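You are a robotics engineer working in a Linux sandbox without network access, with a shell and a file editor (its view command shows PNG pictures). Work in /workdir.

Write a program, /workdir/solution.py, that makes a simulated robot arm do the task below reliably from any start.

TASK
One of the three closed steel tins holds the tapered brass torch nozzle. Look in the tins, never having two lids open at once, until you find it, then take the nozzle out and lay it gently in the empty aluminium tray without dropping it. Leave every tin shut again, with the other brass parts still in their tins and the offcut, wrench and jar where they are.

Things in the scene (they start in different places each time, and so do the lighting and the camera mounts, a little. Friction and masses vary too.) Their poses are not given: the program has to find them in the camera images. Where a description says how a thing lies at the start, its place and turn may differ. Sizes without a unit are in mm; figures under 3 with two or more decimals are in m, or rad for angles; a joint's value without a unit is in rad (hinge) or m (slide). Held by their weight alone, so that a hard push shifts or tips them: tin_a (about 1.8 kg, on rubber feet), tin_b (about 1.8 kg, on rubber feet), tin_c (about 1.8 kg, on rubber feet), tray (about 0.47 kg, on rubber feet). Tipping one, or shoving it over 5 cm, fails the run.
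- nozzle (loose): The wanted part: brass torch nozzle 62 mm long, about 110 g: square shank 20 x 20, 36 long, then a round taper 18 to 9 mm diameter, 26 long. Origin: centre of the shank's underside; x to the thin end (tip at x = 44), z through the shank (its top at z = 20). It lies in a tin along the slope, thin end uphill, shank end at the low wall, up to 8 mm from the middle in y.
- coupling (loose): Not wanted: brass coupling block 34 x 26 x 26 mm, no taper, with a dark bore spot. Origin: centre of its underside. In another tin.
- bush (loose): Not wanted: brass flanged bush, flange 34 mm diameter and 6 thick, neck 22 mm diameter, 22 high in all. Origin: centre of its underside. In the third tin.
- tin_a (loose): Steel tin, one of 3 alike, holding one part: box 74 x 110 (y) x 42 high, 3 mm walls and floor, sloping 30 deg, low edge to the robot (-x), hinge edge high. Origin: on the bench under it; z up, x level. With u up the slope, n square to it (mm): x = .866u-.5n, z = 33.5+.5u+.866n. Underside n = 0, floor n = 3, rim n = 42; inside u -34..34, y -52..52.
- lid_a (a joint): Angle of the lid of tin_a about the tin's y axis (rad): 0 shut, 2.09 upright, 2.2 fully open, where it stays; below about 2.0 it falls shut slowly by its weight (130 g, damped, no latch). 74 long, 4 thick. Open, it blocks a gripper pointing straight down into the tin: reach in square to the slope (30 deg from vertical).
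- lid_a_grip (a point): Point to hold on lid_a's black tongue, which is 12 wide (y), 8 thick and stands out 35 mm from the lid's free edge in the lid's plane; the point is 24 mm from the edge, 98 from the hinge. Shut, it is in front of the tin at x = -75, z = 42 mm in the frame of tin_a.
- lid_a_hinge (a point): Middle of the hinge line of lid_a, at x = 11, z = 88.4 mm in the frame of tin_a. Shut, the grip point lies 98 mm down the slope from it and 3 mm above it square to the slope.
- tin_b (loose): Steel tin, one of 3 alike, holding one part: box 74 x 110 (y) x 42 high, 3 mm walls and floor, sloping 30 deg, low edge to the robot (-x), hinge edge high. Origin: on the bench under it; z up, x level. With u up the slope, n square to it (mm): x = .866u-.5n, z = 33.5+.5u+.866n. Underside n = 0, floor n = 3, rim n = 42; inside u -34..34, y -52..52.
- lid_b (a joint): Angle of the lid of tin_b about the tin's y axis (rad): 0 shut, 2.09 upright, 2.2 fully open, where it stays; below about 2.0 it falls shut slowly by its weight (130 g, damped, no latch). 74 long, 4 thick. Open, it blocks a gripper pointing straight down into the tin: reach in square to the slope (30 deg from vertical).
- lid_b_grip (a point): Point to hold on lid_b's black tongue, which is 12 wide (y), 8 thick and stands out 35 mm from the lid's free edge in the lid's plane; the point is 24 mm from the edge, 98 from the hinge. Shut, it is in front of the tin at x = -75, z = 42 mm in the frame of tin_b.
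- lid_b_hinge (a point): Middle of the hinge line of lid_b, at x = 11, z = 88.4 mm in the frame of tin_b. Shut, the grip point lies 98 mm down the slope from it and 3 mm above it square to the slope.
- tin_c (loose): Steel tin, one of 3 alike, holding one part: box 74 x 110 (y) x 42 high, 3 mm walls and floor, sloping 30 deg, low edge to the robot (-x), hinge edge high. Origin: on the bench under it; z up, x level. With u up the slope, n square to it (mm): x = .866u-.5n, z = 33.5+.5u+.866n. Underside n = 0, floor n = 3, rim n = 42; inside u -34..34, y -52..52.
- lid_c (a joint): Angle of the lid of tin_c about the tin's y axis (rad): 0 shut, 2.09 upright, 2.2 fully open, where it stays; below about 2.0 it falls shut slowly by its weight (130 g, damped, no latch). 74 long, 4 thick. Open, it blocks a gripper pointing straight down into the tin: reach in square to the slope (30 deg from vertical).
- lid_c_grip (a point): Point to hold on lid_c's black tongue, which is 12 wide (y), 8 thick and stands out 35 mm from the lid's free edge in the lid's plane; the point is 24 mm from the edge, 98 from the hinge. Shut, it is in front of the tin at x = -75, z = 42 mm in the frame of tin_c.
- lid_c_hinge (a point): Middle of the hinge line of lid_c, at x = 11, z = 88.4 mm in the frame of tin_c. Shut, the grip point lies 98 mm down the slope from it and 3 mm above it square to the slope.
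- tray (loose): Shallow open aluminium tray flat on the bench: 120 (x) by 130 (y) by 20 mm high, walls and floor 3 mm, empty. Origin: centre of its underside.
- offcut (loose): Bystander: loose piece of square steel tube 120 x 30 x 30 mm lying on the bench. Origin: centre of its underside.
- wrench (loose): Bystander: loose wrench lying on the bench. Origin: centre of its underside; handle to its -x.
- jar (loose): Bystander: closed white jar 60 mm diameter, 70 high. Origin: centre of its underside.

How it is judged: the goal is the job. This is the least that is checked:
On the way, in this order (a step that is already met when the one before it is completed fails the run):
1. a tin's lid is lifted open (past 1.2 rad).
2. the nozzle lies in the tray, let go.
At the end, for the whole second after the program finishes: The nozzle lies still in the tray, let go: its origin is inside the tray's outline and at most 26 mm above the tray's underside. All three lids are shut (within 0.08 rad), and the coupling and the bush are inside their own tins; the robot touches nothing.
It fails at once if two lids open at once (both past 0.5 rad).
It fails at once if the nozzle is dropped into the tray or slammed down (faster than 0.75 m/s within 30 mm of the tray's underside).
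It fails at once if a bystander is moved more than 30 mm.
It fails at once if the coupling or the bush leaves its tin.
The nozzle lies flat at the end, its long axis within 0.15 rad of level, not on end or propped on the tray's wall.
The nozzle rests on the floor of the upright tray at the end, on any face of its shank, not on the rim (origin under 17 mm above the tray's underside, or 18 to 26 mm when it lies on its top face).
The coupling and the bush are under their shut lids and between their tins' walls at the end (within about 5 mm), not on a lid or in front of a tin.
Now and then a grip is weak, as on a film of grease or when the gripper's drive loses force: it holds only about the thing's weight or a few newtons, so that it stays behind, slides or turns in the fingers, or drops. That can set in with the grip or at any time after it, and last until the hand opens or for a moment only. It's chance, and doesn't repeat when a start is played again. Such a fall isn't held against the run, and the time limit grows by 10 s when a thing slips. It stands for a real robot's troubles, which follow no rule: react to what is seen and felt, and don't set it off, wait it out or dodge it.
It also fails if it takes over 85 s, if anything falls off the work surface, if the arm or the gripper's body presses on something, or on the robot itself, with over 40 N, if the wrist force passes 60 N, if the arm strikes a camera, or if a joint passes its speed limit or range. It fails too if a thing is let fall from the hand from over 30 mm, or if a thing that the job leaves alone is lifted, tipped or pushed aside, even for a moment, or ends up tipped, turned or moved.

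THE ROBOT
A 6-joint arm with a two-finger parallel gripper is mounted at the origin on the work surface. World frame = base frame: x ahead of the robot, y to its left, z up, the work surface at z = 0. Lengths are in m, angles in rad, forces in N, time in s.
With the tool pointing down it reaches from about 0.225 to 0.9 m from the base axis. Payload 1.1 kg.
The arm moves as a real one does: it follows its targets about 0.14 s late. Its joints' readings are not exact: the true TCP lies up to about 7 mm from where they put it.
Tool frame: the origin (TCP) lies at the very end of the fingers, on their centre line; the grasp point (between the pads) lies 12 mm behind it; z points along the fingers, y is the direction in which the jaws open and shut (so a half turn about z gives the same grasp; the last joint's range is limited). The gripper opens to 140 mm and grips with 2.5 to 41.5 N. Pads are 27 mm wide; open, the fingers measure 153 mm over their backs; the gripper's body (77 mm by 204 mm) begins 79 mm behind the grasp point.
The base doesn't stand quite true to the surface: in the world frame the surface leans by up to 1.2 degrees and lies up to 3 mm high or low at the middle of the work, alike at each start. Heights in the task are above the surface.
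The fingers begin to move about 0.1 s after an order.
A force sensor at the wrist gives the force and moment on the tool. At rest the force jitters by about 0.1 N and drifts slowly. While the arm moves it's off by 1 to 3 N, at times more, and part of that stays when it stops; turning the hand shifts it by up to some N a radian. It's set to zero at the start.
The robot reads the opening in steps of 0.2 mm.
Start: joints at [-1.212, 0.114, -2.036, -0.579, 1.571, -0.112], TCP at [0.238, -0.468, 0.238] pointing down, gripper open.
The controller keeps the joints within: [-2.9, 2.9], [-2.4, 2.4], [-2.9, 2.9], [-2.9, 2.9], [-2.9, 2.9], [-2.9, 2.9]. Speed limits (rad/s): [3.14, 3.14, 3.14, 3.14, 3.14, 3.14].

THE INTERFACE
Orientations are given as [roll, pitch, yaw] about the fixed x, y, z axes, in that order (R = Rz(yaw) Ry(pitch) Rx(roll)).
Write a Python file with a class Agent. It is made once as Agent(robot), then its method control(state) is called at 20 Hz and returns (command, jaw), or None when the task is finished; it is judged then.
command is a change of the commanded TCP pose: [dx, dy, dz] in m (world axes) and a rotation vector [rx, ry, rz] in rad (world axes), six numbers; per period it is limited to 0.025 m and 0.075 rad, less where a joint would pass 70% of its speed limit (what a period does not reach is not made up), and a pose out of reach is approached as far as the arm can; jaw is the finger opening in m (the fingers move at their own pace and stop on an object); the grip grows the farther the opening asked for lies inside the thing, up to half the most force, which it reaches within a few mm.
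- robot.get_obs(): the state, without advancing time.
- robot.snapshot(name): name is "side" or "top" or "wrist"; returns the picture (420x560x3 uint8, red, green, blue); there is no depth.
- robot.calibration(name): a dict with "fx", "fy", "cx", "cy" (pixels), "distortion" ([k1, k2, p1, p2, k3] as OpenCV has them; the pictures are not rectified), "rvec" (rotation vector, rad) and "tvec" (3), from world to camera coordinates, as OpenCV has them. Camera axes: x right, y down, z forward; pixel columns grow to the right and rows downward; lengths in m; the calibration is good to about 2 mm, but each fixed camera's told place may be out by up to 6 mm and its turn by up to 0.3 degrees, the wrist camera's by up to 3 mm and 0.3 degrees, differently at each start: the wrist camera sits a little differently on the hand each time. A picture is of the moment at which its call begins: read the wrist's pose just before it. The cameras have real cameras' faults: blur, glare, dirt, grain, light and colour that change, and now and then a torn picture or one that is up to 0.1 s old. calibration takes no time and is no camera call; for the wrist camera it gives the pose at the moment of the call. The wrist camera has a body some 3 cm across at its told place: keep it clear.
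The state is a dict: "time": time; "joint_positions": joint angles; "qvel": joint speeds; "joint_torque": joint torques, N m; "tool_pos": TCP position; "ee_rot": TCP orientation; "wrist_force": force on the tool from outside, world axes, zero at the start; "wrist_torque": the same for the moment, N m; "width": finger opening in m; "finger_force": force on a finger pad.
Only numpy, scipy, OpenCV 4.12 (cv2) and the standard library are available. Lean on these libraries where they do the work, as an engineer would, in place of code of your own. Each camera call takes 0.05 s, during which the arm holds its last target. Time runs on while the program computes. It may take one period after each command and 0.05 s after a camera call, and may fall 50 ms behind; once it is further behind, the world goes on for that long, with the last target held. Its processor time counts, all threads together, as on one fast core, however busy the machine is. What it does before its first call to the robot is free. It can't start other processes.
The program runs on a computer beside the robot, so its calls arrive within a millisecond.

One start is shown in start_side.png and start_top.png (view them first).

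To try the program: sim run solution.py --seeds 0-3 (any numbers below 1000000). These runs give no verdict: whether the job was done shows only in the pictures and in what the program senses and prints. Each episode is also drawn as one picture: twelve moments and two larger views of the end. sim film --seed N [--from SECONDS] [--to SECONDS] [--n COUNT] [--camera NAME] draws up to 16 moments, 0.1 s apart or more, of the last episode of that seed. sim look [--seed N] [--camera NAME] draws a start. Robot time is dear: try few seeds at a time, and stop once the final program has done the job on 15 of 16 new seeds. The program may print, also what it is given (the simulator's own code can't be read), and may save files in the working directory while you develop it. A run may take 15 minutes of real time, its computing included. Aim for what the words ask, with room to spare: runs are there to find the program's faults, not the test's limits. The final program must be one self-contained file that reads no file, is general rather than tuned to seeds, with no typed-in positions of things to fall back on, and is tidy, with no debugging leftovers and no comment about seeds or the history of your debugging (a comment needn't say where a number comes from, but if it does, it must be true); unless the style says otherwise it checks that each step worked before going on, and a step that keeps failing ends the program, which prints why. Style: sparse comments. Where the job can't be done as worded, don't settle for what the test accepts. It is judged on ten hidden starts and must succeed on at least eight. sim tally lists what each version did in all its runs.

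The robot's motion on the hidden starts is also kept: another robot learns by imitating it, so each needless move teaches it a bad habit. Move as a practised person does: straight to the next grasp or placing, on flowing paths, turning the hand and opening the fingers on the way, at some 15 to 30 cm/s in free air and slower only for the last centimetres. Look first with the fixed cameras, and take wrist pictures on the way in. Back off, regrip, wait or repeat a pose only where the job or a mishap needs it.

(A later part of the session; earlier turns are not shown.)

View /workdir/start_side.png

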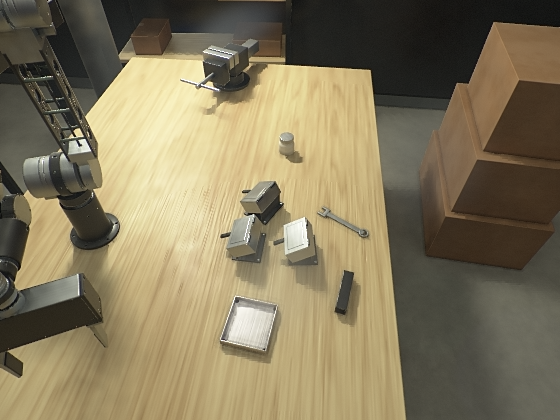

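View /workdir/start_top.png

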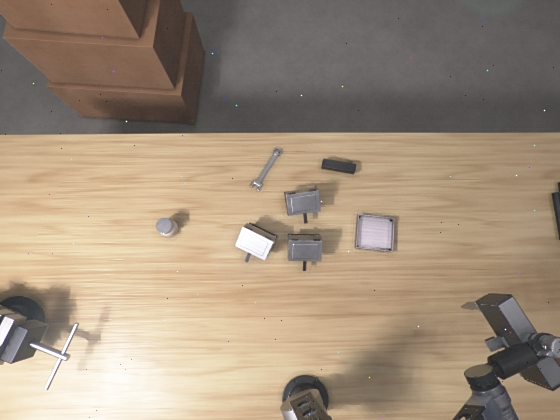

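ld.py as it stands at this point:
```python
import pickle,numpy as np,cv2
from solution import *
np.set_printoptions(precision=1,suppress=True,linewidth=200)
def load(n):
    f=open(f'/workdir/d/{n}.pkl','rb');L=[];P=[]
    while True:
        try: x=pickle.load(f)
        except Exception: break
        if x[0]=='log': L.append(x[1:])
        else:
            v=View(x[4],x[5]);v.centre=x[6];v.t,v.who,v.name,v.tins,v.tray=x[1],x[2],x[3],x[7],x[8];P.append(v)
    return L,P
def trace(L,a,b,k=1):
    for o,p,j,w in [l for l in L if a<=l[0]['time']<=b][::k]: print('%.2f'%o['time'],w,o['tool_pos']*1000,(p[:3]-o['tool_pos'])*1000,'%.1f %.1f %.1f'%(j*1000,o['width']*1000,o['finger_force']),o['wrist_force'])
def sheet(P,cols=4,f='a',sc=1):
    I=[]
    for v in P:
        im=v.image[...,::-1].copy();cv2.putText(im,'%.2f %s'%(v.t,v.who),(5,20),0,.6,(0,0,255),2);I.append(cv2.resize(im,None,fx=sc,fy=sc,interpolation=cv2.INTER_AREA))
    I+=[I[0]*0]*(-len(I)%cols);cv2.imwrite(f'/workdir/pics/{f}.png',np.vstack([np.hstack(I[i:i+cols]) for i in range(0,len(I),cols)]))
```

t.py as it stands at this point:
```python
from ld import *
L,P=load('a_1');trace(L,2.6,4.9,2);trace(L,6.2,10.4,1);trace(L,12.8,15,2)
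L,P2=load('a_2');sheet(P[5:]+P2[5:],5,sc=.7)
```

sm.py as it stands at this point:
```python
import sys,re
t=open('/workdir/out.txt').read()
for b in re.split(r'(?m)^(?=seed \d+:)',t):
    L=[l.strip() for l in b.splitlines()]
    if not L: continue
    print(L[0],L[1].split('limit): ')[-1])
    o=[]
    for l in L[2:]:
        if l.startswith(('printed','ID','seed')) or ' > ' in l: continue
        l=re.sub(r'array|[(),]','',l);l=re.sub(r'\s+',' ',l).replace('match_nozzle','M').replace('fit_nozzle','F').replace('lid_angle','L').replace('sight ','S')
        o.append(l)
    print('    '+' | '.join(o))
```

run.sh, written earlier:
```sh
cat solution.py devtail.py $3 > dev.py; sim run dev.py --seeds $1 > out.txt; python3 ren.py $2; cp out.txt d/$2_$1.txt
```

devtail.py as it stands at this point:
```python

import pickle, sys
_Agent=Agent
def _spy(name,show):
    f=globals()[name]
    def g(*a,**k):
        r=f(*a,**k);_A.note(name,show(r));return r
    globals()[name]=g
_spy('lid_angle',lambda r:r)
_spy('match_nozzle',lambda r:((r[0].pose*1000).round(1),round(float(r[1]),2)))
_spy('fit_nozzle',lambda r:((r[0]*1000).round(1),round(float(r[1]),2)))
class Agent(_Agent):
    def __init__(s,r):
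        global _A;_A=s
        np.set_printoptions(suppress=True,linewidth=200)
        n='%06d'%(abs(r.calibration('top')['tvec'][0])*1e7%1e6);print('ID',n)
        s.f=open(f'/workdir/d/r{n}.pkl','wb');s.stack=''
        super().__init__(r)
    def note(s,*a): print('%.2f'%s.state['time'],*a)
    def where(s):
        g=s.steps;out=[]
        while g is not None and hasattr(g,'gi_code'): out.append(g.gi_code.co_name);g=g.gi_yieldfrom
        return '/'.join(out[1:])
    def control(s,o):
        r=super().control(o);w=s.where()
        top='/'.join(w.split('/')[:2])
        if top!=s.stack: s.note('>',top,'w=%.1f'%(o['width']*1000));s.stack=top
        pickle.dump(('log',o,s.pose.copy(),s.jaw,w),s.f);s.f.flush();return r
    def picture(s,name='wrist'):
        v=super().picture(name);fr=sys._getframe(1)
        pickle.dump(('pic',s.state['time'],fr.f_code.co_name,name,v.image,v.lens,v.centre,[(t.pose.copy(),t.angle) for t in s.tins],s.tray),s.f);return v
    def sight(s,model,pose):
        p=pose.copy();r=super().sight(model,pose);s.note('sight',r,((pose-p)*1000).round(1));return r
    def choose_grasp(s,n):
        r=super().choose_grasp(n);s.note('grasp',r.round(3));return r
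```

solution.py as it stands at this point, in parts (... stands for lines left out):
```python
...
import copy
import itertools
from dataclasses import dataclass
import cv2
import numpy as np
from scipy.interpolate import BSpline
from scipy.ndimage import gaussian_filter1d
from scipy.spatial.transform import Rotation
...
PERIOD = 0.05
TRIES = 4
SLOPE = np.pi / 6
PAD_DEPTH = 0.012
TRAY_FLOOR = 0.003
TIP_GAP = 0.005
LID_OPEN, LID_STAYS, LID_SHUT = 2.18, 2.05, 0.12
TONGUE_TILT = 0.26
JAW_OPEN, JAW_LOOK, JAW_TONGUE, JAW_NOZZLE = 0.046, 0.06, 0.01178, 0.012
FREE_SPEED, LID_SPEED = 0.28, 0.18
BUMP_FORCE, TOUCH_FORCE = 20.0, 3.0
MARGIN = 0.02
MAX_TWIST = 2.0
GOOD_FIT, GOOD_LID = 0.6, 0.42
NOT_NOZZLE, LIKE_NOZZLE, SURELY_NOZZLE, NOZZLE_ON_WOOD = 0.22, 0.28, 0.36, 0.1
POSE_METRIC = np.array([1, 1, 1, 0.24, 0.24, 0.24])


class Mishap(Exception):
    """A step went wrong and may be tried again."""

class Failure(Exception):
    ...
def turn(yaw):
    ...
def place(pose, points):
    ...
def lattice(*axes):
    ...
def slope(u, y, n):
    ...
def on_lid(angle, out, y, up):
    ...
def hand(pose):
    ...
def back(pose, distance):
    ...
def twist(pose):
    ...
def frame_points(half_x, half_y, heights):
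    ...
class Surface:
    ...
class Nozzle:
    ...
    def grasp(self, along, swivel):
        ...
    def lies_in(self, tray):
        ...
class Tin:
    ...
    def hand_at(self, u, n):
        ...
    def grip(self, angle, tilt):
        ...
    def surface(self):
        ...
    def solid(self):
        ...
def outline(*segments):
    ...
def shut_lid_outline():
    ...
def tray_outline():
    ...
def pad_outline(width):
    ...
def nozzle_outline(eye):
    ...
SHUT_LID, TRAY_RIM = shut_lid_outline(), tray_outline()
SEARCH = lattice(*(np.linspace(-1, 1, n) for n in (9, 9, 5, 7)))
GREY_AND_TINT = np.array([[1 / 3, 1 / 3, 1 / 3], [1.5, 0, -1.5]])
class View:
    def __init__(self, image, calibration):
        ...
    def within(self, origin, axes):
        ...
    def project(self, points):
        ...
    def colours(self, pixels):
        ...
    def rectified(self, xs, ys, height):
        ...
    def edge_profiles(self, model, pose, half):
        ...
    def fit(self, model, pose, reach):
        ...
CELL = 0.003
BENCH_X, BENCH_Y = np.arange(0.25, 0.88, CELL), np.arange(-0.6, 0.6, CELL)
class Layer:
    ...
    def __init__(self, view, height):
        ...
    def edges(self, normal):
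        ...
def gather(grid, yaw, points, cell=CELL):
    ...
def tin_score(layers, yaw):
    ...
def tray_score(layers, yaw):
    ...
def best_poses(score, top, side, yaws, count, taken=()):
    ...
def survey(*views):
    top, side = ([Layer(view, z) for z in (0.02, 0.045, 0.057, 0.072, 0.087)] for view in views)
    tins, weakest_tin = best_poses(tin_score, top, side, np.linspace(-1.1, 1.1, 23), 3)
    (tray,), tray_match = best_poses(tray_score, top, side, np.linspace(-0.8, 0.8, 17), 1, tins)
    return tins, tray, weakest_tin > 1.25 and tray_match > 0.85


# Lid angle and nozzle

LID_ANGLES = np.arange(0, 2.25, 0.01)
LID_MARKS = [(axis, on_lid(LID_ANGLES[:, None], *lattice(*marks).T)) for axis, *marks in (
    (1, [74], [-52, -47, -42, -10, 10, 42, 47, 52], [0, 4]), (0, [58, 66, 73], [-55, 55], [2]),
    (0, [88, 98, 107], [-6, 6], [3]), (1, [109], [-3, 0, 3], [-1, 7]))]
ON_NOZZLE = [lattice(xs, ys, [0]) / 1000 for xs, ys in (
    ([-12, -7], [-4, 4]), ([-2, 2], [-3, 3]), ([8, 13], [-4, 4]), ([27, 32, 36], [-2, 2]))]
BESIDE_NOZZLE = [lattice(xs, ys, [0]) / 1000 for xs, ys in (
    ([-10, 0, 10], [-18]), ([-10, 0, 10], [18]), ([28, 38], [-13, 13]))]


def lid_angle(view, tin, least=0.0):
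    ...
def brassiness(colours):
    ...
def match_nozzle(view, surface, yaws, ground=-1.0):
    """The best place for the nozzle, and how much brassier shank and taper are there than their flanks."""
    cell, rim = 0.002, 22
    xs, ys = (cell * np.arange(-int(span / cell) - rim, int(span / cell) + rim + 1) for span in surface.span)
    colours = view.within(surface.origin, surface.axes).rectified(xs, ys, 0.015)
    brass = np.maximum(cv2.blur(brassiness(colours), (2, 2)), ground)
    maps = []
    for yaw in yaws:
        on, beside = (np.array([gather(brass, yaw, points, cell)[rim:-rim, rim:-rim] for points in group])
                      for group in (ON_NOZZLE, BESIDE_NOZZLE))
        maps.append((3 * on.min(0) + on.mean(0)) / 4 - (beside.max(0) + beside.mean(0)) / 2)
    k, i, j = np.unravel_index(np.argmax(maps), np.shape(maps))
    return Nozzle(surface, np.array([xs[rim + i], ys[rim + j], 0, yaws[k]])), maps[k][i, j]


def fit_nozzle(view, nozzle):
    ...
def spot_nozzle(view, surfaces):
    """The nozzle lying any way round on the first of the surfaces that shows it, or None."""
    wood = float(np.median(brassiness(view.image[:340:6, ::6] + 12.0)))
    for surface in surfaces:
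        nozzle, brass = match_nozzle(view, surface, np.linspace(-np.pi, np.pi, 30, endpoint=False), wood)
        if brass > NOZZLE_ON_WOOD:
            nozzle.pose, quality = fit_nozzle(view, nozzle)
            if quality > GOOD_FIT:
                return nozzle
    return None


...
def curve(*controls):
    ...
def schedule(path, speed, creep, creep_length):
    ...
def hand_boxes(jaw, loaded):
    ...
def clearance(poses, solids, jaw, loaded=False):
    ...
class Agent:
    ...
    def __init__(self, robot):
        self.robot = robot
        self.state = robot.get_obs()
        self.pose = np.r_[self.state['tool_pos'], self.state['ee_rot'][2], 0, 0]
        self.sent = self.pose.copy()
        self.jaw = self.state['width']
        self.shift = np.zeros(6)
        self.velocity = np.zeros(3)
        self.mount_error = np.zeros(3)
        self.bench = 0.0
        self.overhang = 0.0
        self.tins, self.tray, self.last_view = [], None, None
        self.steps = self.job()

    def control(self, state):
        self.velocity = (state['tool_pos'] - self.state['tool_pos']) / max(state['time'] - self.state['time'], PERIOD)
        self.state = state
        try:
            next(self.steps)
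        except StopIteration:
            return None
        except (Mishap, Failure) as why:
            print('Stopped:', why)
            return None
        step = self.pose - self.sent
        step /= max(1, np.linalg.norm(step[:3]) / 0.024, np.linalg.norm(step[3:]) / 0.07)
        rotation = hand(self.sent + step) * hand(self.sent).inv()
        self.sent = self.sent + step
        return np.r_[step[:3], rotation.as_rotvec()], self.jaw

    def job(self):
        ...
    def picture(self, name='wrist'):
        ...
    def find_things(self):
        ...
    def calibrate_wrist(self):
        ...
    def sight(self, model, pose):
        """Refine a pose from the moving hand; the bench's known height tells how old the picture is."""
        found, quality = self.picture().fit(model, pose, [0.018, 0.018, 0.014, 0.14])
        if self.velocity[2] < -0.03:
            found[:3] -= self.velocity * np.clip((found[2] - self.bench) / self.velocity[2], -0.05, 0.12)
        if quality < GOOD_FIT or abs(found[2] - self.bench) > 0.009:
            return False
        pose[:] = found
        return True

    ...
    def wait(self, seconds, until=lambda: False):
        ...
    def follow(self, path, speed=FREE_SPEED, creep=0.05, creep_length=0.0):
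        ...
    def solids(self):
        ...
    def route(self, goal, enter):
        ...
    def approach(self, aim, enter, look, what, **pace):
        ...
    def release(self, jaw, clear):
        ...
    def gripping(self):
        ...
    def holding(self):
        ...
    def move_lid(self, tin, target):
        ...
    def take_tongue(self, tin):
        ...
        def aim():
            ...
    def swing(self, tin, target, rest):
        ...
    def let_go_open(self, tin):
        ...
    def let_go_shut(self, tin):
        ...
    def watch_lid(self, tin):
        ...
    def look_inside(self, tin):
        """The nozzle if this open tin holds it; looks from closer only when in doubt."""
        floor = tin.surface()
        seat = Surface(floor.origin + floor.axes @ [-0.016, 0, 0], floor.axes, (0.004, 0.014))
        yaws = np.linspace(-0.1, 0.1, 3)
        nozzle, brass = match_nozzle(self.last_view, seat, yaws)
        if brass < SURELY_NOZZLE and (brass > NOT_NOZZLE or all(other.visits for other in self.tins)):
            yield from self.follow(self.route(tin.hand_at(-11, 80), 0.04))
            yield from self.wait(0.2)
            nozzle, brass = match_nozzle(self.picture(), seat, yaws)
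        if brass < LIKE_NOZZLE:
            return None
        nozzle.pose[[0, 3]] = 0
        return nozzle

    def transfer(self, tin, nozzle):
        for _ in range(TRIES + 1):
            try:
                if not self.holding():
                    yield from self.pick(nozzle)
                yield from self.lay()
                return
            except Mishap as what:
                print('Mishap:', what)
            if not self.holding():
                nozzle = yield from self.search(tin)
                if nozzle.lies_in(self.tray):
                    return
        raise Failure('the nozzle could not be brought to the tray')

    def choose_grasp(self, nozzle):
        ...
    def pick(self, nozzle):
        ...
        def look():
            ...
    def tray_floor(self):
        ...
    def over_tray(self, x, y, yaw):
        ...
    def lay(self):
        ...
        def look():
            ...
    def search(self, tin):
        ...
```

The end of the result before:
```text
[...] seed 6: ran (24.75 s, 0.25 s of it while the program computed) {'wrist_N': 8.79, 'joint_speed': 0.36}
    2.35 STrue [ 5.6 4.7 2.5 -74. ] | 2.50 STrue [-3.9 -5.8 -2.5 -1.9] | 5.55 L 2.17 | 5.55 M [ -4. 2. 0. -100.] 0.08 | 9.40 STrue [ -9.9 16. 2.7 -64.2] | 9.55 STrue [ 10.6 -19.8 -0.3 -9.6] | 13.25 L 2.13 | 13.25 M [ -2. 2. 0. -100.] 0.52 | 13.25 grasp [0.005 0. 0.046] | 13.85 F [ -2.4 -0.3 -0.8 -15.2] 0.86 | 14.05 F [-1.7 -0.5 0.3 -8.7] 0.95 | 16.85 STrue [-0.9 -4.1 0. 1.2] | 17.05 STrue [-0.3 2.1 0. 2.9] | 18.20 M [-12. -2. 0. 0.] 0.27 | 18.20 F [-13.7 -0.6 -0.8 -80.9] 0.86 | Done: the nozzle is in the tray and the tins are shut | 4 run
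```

```bash
cd /workdir; cat > t.py <<'E'
from ld import *
Q=[]
for s in (3,4,5,6):
    L,P=load(f'b_{s}');Q+=[v for v in P if v.who in('let_go_open','look_inside')]
for v in Q: v.image=v.image[150:,170:450]
sheet(Q,4,sc=1.7)
L,P=load('b_5');trace(L,14.9,17.3,2)
E
python3 t.py
```

View /workdir/pics/a.png

```text
14.93 move_lid/take_tongue/wait [549.3 -46.3 179.2] [ 0.3  0.1 -0.1] 11.8 58.2 0.0 [-0.6 -0.3 -0.2]
15.08 move_lid/take_tongue/wait [549.3 -46.3 179.2] [ 0.3  0.2 -0.1] 11.8 60.0 0.0 [-0.4 -0.1 -0.3]
15.18 move_lid/take_tongue/wait [549.3 -46.3 179.2] [ 0.3  0.2 -0.1] 11.8 46.5 0.0 [-0.7 -0.1 -0.1]
15.28 move_lid/take_tongue/wait [549.5 -46.3 179.4] [ 0.1  0.2 -0.3] 11.8 25.7 0.0 [-0.7 -0.2 -0. ]
15.38 move_lid/take_tongue/wait [549.5 -46.3 179.4] [ 0.   0.1 -0.3] 11.8 13.7 0.9 [-0.2  1.1 -0.5]
15.48 move_lid/swing [549.6 -45.7 179.4] [-4.4  0.5 -0.2] 11.8 12.1 2.3 [ 0.4  4.4 -0.6]
15.58 move_lid/swing [549.  -45.6 179.5] [-16.3   3.1  -1. ] 11.8 11.9 6.9 [ 1.4  4.  -1.7]
15.68 move_lid/swing [543.2 -44.5 179.6] [-27.    5.7  -4.3] 11.8 11.9 7.0 [ 2.4  3.5 -1.1]
15.78 move_lid/swing [530.5 -42.  178.8] [-30.3   6.7  -9.3] 11.8 11.9 6.9 [ 2.1  3.2 -0.7]
15.88 move_lid/swing [514.8 -38.9 175.6] [-29.4   6.9 -14.4] 11.8 11.9 6.9 [ 1.2  2.3 -0.8]
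15.98 move_lid/swing [499.3 -35.9 169.7] [-27.2   6.7 -19. ] 11.8 11.9 7.0 [-1.  1.  2.]
16.08 move_lid/swing [484.8 -33.  161.2] [-24.3   6.3 -23. ] 11.8 11.9 7.2 [2.1 0.3 0.2]
16.18 move_lid/swing [471.8 -30.5 150.7] [-20.4   5.6 -27. ] 11.8 11.9 7.5 [ 1.3 -0.7 -1.2]
16.28 move_lid/swing [460.4 -28.3 137.5] [-15.5   4.7 -29.7] 11.8 11.9 7.7 [ 0.  -1.9  0.9]
16.38 move_lid/swing [451.3 -26.6 122.1] [-10.1   3.7 -31.2] 11.8 11.9 7.9 [-0.7 -1.3  1.9]
16.48 move_lid/swing [445.2 -25.4 105.9] [ -4.7   2.7 -32.1] 11.8 11.9 7.8 [ 0.  -1.7  1.3]
16.58 move_lid/swing [441.8 -24.8  88.9] [  0.6   1.7 -31. ] 11.8 11.9 7.5 [ 1.6 -1.7 -2.1]
16.68 move_lid/swing [440.9 -24.7  71.8] [  4.3   0.9 -24.5] 11.8 11.9 7.2 [ 1.2 -3.4  1.4]
16.78 move_lid/swing [442.5 -25.1  57.1] [  5.3   0.6 -16.6] 11.8 11.9 7.0 [-0.4 -2.9  1.2]
16.88 move_lid/swing [444.9 -25.6  46.8] [ 4.3  0.5 -9.8] 11.8 11.9 7.0 [ 1.2 -3.8  0.3]
16.98 move_lid/swing [447.2 -26.   40.5] [ 2.9  0.4 -5.1] 11.8 11.9 7.1 [ 0.4 -5.2  0.9]
17.08 move_lid/swing [448.6 -26.2  37.4] [ 1.5  0.1 -2. ] 11.8 11.9 7.0 [-1.1 -5.1  0.4]
17.18 move_lid/swing [449.1 -26.3  36.3] [ 0.8 -0.4 -0.7] 11.8 11.9 7.0 [-1.4 -4.5 -0.1]
17.28 move_lid/swing [449.2 -26.4  36. ] [ 0.6 -0.9 -0.5] 11.8 11.9 7.0 [-2.2 -3.4 -0.2]
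```

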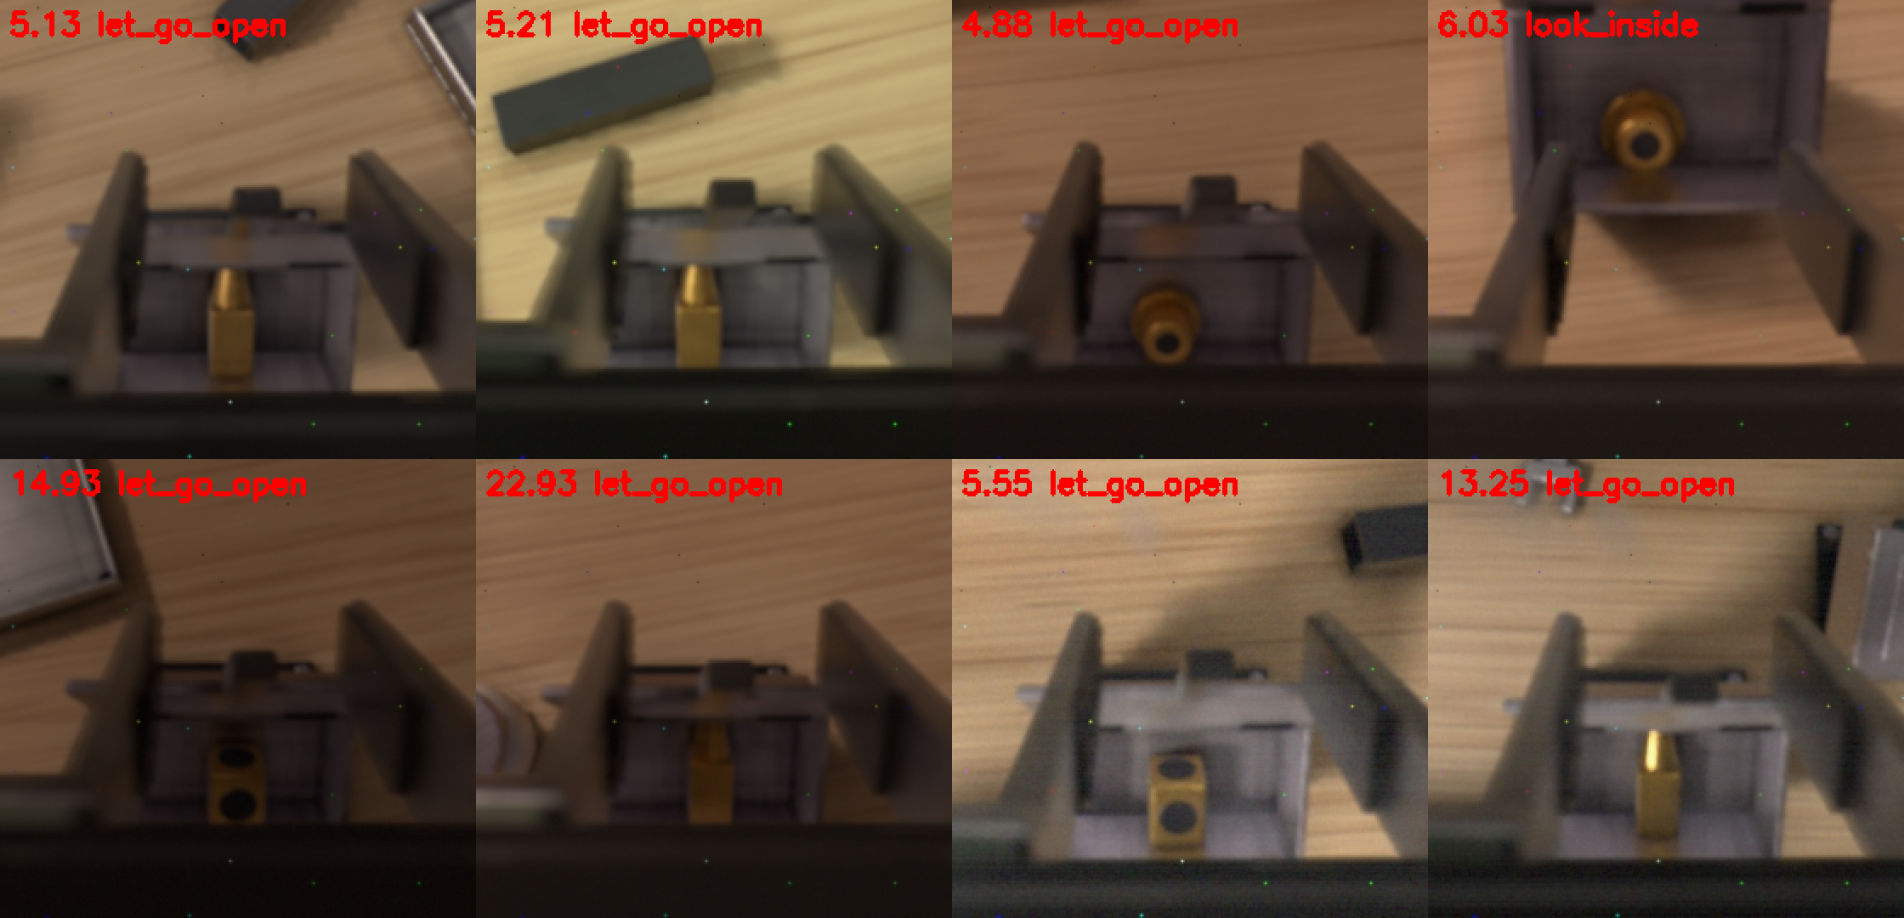

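```bash
cd /workdir; cat > t.py <<'E'
from ld import *
import solution as S,glob
Q=[]
for f,lab in(('p2_2','NCB'),('p3_6','CNB'),('p3_7','BCN')):
    for tag,im,cal,c,o in pickle.load(open(f'd/{f}.pkl','rb'))['shots'][3:]:
        if tag[0] in('look','near'):
            v=View(im,cal);v.centre=c;Q.append((lab[tag[1]]+tag[0][0],v,tag[2]))
for f,lab in(('a_1','N'),('a_2','N'),('b_3','N'),('b_4','N'),('b_5','BBCN'),('b_6','CN')):
    L,P=load(f)
    V=[v for v in P if v.who in('let_go_open','look_inside') or (v.who=='move_lid' and v.t<6)]
    for l,v in zip(lab,V):
        t=min(v.tins,key=lambda t:np.linalg.norm(t[0][:2]-v.centre[:2]));Q.append((l+('n' if v.who=='look_inside' else 'l'),v,t[0]))
def m(view,surface,yaws,ON,BES):
    cell, rim = 0.002, 22
    xs, ys = (cell * np.arange(-int(span / cell) - rim, int(span / cell) + rim + 1) for span in surface.span)
    brass = cv2.blur(brassiness(view.within(surface.origin, surface.axes).rectified(xs, ys, 0.015)), (2, 2))
    best=(-9,)
    for yaw in yaws:
        on, be = (np.array([gather(brass, yaw, p, cell)[rim:-rim, rim:-rim] for p in g]) for g in (ON, BES))
        fl=(be.max(0) + be.mean(0)) / 2
        s=(3 * on.min(0) + on.mean(0)) / 4 - fl;i=np.unravel_index(s.argmax(),s.shape)
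        if s[i]>best[0]: best=(s[i],s[i]/(np.percentile(brass[rim-6:-rim+6,rim-5:-rim+5],95)-be.mean(0)[i]),(on[:,i[0],i[1]]-fl[i]).round(2).tolist())
    return best
ON=[lattice(xs, ys, [0]) / 1000 for xs, ys in (([-10,-8],[-2,2]),([-4,-2],[-2,2]),([2,4],[-2,2]),([8,12],[-2,2]),([22,26],[-4,0,4]),([32,34,38],[-2,0,2]))]
for l,v,p in sorted(Q,key=lambda q:q[0]):
    fl=Tin(p,2.2).surface();seat=Surface(fl.origin+fl.axes@[-.016,0,0],fl.axes,(.002,.014))
    a=m(v,seat,[-.1,0,.1],ON_NOZZLE,BESIDE_NOZZLE);b=m(v,seat,[-.1,0,.1],ON,BESIDE_NOZZLE)
    print(l,'%.2f %.2f | %.2f %.2f'%(a[:2]+b[:2]),np.array(b[2])*10)
E
python3 t.py
```

```text
Bl 0.15 0.24 | 0.07 0.12 [0.3 1.  5.2 6.  2.4 0.1]
Bl 0.04 0.06 | 0.02 0.03 [ 0.1  2.7  5.9  7.3  0.3 -0.6]
Bl 0.13 0.18 | 0.07 0.09 [0.5 0.5 5.  7.2 2.6 0. ]
Bl 0.27 0.28 | 0.17 0.17 [1.2 1.  6.6 9.6 4.9 0.9]
Bn 0.09 0.15 | 0.06 0.10 [0.9 0.1 5.5 5.8 0.3 0.1]
Bn 0.13 0.14 | 0.10 0.11 [6.5 0.6 2.4 8.2 1.7 0.2]
Cl 0.02 0.05 | -0.02 -0.04 [ 0.1  0.7  0.9  1.7  0.4 -0.5]
Cl 0.01 0.02 | -0.05 -0.09 [-0.9 -1.   4.   4.8 -0.1 -0.4]
Cl 0.05 0.10 | 0.01 0.02 [-0.1  0.7  0.8  1.5  1.1 -0.1]
Cl 0.09 0.14 | 0.09 0.14 [0.9 1.4 1.6 2.6 1.2 0.7]
Cl 0.07 0.12 | 0.01 0.02 [-0.5  3.5  5.6  2.2  0.7  0.2]
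Cn 0.02 0.03 | -0.04 -0.09 [ 0.9  1.5  1.8  2.  -0.6 -0.8]
Nl 0.43 0.84 | 0.44 0.86 [4.3 4.6 4.8 4.8 5.1 4.6]
Nl 0.53 0.85 | 0.52 0.84 [5.4 5.4 5.8 6.  5.3 5.1]
Nl 0.51 0.89 | 0.48 0.83 [5.3 5.4 5.4 5.5 5.4 4.6]
Nl 0.57 0.91 | 0.53 0.84 [6.  6.1 5.9 6.  6.2 5.1]
Nl 0.45 0.86 | 0.46 0.88 [4.5 4.7 4.8 4.9 5.  5.2]
Nl 0.59 0.91 | 0.56 0.87 [6.3 6.3 6.2 6.4 6.2 5.5]
Nl 0.64 0.89 | 0.59 0.82 [6.8 6.9 6.9 7.  6.8 5.7]
Nl 0.67 0.84 | 0.67 0.85 [6.5 7.  7.3 7.4 7.9 6.6]
Nl 0.52 0.85 | 0.51 0.83 [5.3 5.2 5.8 5.8 5.2 5. ]
Nn 0.50 0.88 | 0.51 0.91 [5.  5.2 5.3 5.5 5.3 5.6]
```

```bash
cd /workdir; cat > ed.py <<'E'
class Ed:
    def __init__(s,f): s.f=f;s.s=open(f).read()
    def rep(s,a,b):
        assert s.s.count(a)==1,(s.s.count(a),a);s.s=s.s.replace(a,b)
    def between(s,a,b,new):
        i=s.s.index(a);j=s.s.index(b,i) if b else len(s.s);s.s=s.s[:i]+new+s.s[j:]
    def save(s): open(s.f,'w').write(s.s)
E
python3 - <<'E'
from ed import Ed
e=Ed('solution.py')
e.rep("NOT_NOZZLE, LIKE_NOZZLE, SURELY_NOZZLE, NOZZLE_ON_WOOD = 0.22, 0.28, 0.36, 0.1","BRASS_SEEN, NOT_NOZZLE, SURELY_NOZZLE = 0.12, 0.35, 0.6")
e.rep("    ([-12, -7], [-4, 4]), ([-2, 2], [-3, 3]), ([8, 13], [-4, 4]), ([27, 32, 36], [-2, 2]))]",
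"    ([-10, -8], [-2, 2]), ([-4, -2], [-2, 2]), ([2, 4], [-2, 2]), ([8, 12], [-2, 2]),\n    ([22, 26], [-4, 0, 4]), ([32, 36], [-2, 0, 2]))]")
e.rep('''    """The best place for the nozzle, and how much brassier shank and taper are there than their flanks."""''',
'''    """The best place for the nozzle, how much brassier its weakest part is than its flanks, and the
    same figure for the brassiest thing about."""''')
e.rep("    return Nozzle(surface, np.array([xs[rim + i], ys[rim + j], 0, yaws[k]])), maps[k][i, j]",
"""    contrast = np.ptp(np.percentile(brass[rim - 6:6 - rim, rim - 7:7 - rim], [15, 95]))
    return Nozzle(surface, np.array([xs[rim + i], ys[rim + j], 0, yaws[k]])), maps[k][i, j], contrast""")
e.rep("""        nozzle, brass = match_nozzle(view, surface, np.linspace(-np.pi, np.pi, 30, endpoint=False), wood)
        if brass > NOZZLE_ON_WOOD:""","""        nozzle, brass, _ = match_nozzle(view, surface, np.linspace(-np.pi, np.pi, 30, endpoint=False), wood)
        if brass > BRASS_SEEN / 2:""")
e.between("        floor = tin.surface()\n        seat","    def transfer",'''        floor = tin.surface()
        seat = Surface(floor.origin + floor.axes @ [-0.016, 0, 0], floor.axes, (0.002, 0.014))

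        def judge(view):
            nozzle, brass, contrast = match_nozzle(view, seat, (-0.1, 0, 0.1))
            nozzle.pose[[0, 3]] = 0
            likeness = brass / max(contrast, BRASS_SEEN)
            return nozzle, likeness, likeness > SURELY_NOZZLE or (likeness < NOT_NOZZLE and contrast > BRASS_SEEN)

        nozzle, likeness, sure = judge(self.last_view)
        if not sure or (likeness < SURELY_NOZZLE and all(other.visits for other in self.tins)):
            yield from self.follow(self.route(tin.hand_at(-11, 80), 0.04))
            yield from self.wait(0.2)
            nozzle, likeness, _ = judge(self.picture())
        return nozzle if likeness > (NOT_NOZZLE + SURELY_NOZZLE) / 2 else None

''')
e.rep("""        self.velocity = (state['tool_pos'] - self.state['tool_pos']) / max(state['time'] - self.state['time'], PERIOD)
""","""        elapsed = max(state['time'] - self.state['time'], PERIOD)
        before, after = (Rotation.from_euler('xyz', s['ee_rot']) for s in (self.state, state))
        self.velocity = (state['tool_pos'] - self.state['tool_pos']) / elapsed
        self.spin = (after * before.inv()).as_rotvec() / elapsed
""")
e.rep("        self.velocity = np.zeros(3)\n","        self.velocity, self.spin = np.zeros(3), np.zeros(3)\n")
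e.between('        """Refine a pose from the moving hand','        if quality < GOOD_FIT or abs','''        """Refine a pose from the moving hand. An old picture carries the thing along with the hand, which
        shows against its expected place and above all against the bench's height."""
        found, quality = self.picture().fit(model, pose, [0.018, 0.018, 0.014, 0.14])
        drift = np.r_[self.velocity + np.cross(self.spin, found[:3] - self.state['tool_pos']), self.spin[2]]
        weighted = drift / np.array([0.008, 0.008, 0.002, 0.05]) ** 2
        age = weighted @ (found - np.r_[pose[:2], self.bench, pose[3]]) / (weighted @ drift + 0.06 ** -2)
        found -= drift * np.clip(age, -0.04, 0.12)
''')
e.save()
e=Ed('devtail.py')
e.rep("_spy('match_nozzle',lambda r:((r[0].pose*1000).round(1),round(float(r[1]),2)))","_spy('match_nozzle',lambda r:((r[0].pose*1000).round(),round(float(r[1]),2),round(float(r[2]),2)))")
e.save()
E
cat > inj.py <<'E'

_Dev=Agent
class Agent(_Dev):
    """Fault injection: hold the jaws just wider than the thing from some moment until the program opens them."""
    def control(s,o):
        r=super().control(o)
        if r is None: return r
        w=s.where();F=s.__dict__.setdefault('F',list(PLAN[int(abs(s.robot.calibration('top')['tvec'][0])*1e7%1e6)]))
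        if F:
            key,delay=F[0]
            if key in w: s.__dict__.setdefault('t0',o['time'])
            if 't0' in s.__dict__ and o['time']>=s.t0+delay:
                s.__dict__.setdefault('t1',o['time'])
                if o['time']==s.t1: s.note('INJECT',key,(o['tool_pos']*1000).round())
                if o['time']<s.t1+(.25 if key=='lay' else 1.0) and r[1]<.02: return r[0],(.0215 if key=='lay' else .0128)
                F.pop(0);del s.t0,s.t1
        return r
PLAN={367554:[('swing',.7),('lay',0.0)],176161:[('lay',.45)],621451:[('lay',1.0)],853814:[('lay',1.4),('swing',.5)]}
E
bash run.sh 1-4 c inj.py; python3 sm.py
```

```text
seed 1: ran (19.87 s, 0.23 s of it while the program computed) {'wrist_N': 10.11, 'joint_speed': 0.27}
    1.98 STrue [ 3.8 -9.9 -1.8 -40.9] | 2.12 STrue [-0.5 -1.5 1.8 -6. ] | 3.83 INJECT swing [ 580. -208. 117.] | 5.12 L 2.15 | 5.12 M [ -2. 2. 0. -100.] 0.57 0.67 | 5.12 grasp [0.005 0. 0.046] | 5.72 F [-2.4 -3.5 0. 11.6] 0.91 | 5.92 F [ 0.4 -3.6 -0.3 5.9] 0.98 | 6.62 INJECT lay [ 641. -209. 39.] | Mishap: the nozzle slipped out of the fingers | 8.22 M [ -28. -44. 0. -3142.] -0.0 0.0 | 8.22 M [ 26. -14. 0. -628.] 0.0 0.0 | 8.22 M [ 10. -2. 0. -3142.] 0.27 0.26 | 8.22 F [ 6.8 -0.9 0.3 -2918.2] 0.65 | 8.22 grasp [0.005 3.142 0.046] | 8.93 F [ -0.8 -2.5 0.5 -2967.1] 0.56 | 9.03 F [ -2.4 -2.2 0.2 -2943.3] 0.72 | 11.93 SFalse [0. 0. 0. 0.] | 12.12 STrue [ 9.5 -6.9 -0.3 -30.2] | 13.28 M [-14. -4. 0. 209.] 0.29 0.07 | 13.28 F [ -9.6 -1.3 -0.8 112.5] 0.81 | Done: the nozzle is in the tray and the tins are shut
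seed 2: ran (25.27 s, 0.32 s of it while the program computed) {'wrist_N': 13.44, 'joint_speed': 0.45}
    1.69 STrue [ -0.3 1.4 0.2 -24. ] | 1.84 STrue [-2.8 -2.8 -0.3 -6.1] | Mishap: the hand ran into something | 5.19 L 0.0 | 5.74 STrue [0.2 0.2 2.5 7.9] | 5.89 STrue [-0.3 0.2 0. 0.1] | 9.09 L 2.13 | 9.09 M [ -2. -4. 0. 100.] 0.46 0.58 | 9.09 grasp [0.005 0. 0.046] | 9.69 F [ -7.7 -4.3 0.6 -32.7] 0.81 | 9.89 F [ -1.6 -4.6 0.4 -16.5] 0.93 | 11.04 INJECT lay [ 515. -176. 77.] | Mishap: the nozzle slipped out of the fingers | 12.79 M [ -28. -44. 0. -3142.] 0.0 0.0 | 12.79 M [ -26. 2. 0. 2932.] 0.0 0.0 | 12.79 M [ -28. -44. 0. -3142.] 0.0 0.0 | 12.79 M [ 54. -30. 0. 1047.] 0.0 0.02 | 12.79 M [ -38. 174. 0. -1257.] 0.25 0.06 | 12.79 F [ -34. 162.8 -0.2 -1363. ] 0.6 | 12.79 grasp [0.005 0. 0.046] | 14.02 F [ -35.1 161.3 -0.9 -1365.9] 0.81 | 14.22 F [ -35.1 160.7 -0.9 -1361.4] 0.77 | 16.52 STrue [-3.8 -5.8 0.3 44.9] | 16.72 STrue [ 1.6 1.5 -0.7 0.3] | 17.72 M [ -2. 32. 0. -1466.] 0.17 0.06 | 17.72 F [ -0.9 32.2 -0.7 -1686.1] 0.42 | 17.72 M [ 6. 6. 0. 1885.] 0.16 0.05 | 17.72 F [ -0.6 9.7 0.4 1732.8] 0.91 | Done: the nozzle is in the tray and the tins are shut
seed 3: stopped at 10.56 s: the program stopped with an error, or used up its computing time (10.56 s, 0.26 s of it while the program computed) {'wrist_N': 7.93, 'joint_speed': 0.49}
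    Traceback most recent call last: | File "/workdir/dev.py" line 872 in control | r=super.controlo | File "/workdir/dev.py" line 856 in control | r=super.controlo;w=s.where | File "/workdir/dev.py" line 460 in control | nextself.steps | ~~~~^^^^^^^^^^^^ | File "/workdir/dev.py" line 484 in job | yield from self.transfertin nozzle | File "/workdir/dev.py" line 723 in transfer | yield from self.picknozzle | File "/workdir/dev.py" line 764 in pick | yield from self.approachlambda: nozzle.graspalong swivel 0.11 look 'nozzle' | File "/workdir/dev.py" line 582 in approach | if 0.025 < left < mark: | ^^^^^^^^^^^^^^^^^^^ | TypeError: '<' not supported between instances of 'float' and 'NoneType' | 1.89 STrue [ 0.3 4.9 1.1 33.1] | 2.04 STrue [-0.4 0.3 -0.9 -2.7] | 5.14 L 2.18 | 5.14 M [ -2. 2. 0. -100.] 0.6 0.7 | 5.14 grasp [0.005 0. 0.046] | 5.74 F [ -4.2 -2.7 0.4 -55. ] 0.67 | 5.94 F [-1.2 -3.1 -0.7 -5.8] 0.93 | 7.64 INJECT lay [ 509. -184. 136.] | Mishap: the nozzle slipped out of the fingers | 9.34 M [ -28. -44. 0. -3142.] 0.0 0.0 | 9.34 M [ -28. -28. 0. 2932.] 0.0 0.0 | 9.34 M [ -28. -44. 0. -3142.] 0.0 0.0 | 9.34 M [ -30. -52. 0. -2304.] 0.0 0.01 | 9.34 M [ 58. 54. 0. -3142.] 0.31 0.04 | 9.34 F [ 53.3 51.7 -0.2 -3278.1] 0.77 | 9.34 grasp [0.012 2.842 0.034] | 10.06 F [ 52.5 51.8 -0.7 -3260.3] 0.98 | 10.26 F [ 51.9 51.4 -0.8 -3269.8] 0.91
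seed 4: ran (15.77 s, 0.22 s of it while the program computed) {'wrist_N': 6.78, 'joint_speed': 0.38}
    1.87 STrue [ 7.8 -5.3 0.4 -24.9] | 2.02 STrue [ -2.9 -3. -0.6 -10.3] | 5.22 L 2.18 | 5.22 M [ -2. 6. 0. -100.] 0.64 0.79 | 5.22 grasp [0.005 0. 0.046] | 5.82 F [-1.9 1.4 -0.7 -1.2] 0.93 | 6.02 F [-0.6 1.3 -0.8 -9.5] 0.7 | 8.12 INJECT lay [676. -23. 134.] | 8.17 SFalse [0. 0. 0. 0.] | 8.37 STrue [ 7.5 -5.1 -0. -57.5] | Mishap: the nozzle slipped out of the fingers | 10.32 M [ 28. -2. 0. -628.] 0.0 0.0 | 10.32 M [ -28. -44. 0. 1885.] 0.06 0.07 | 10.32 F [ -41.8 -44.3 0.5 1987.5] 0.44 | 10.32 M [ -28. -30. 0. 2723.] 0.04 0.05 | 10.32 M [ 12. 38. 0. 419.] 0.35 0.1 | 10.32 F [ 14.2 41.8 -0.5 364.8] 0.98 | 12.62 INJECT swing [ 626. -201. 173.] | Done: the nozzle is in the tray and the tins are shut | 4 run
```

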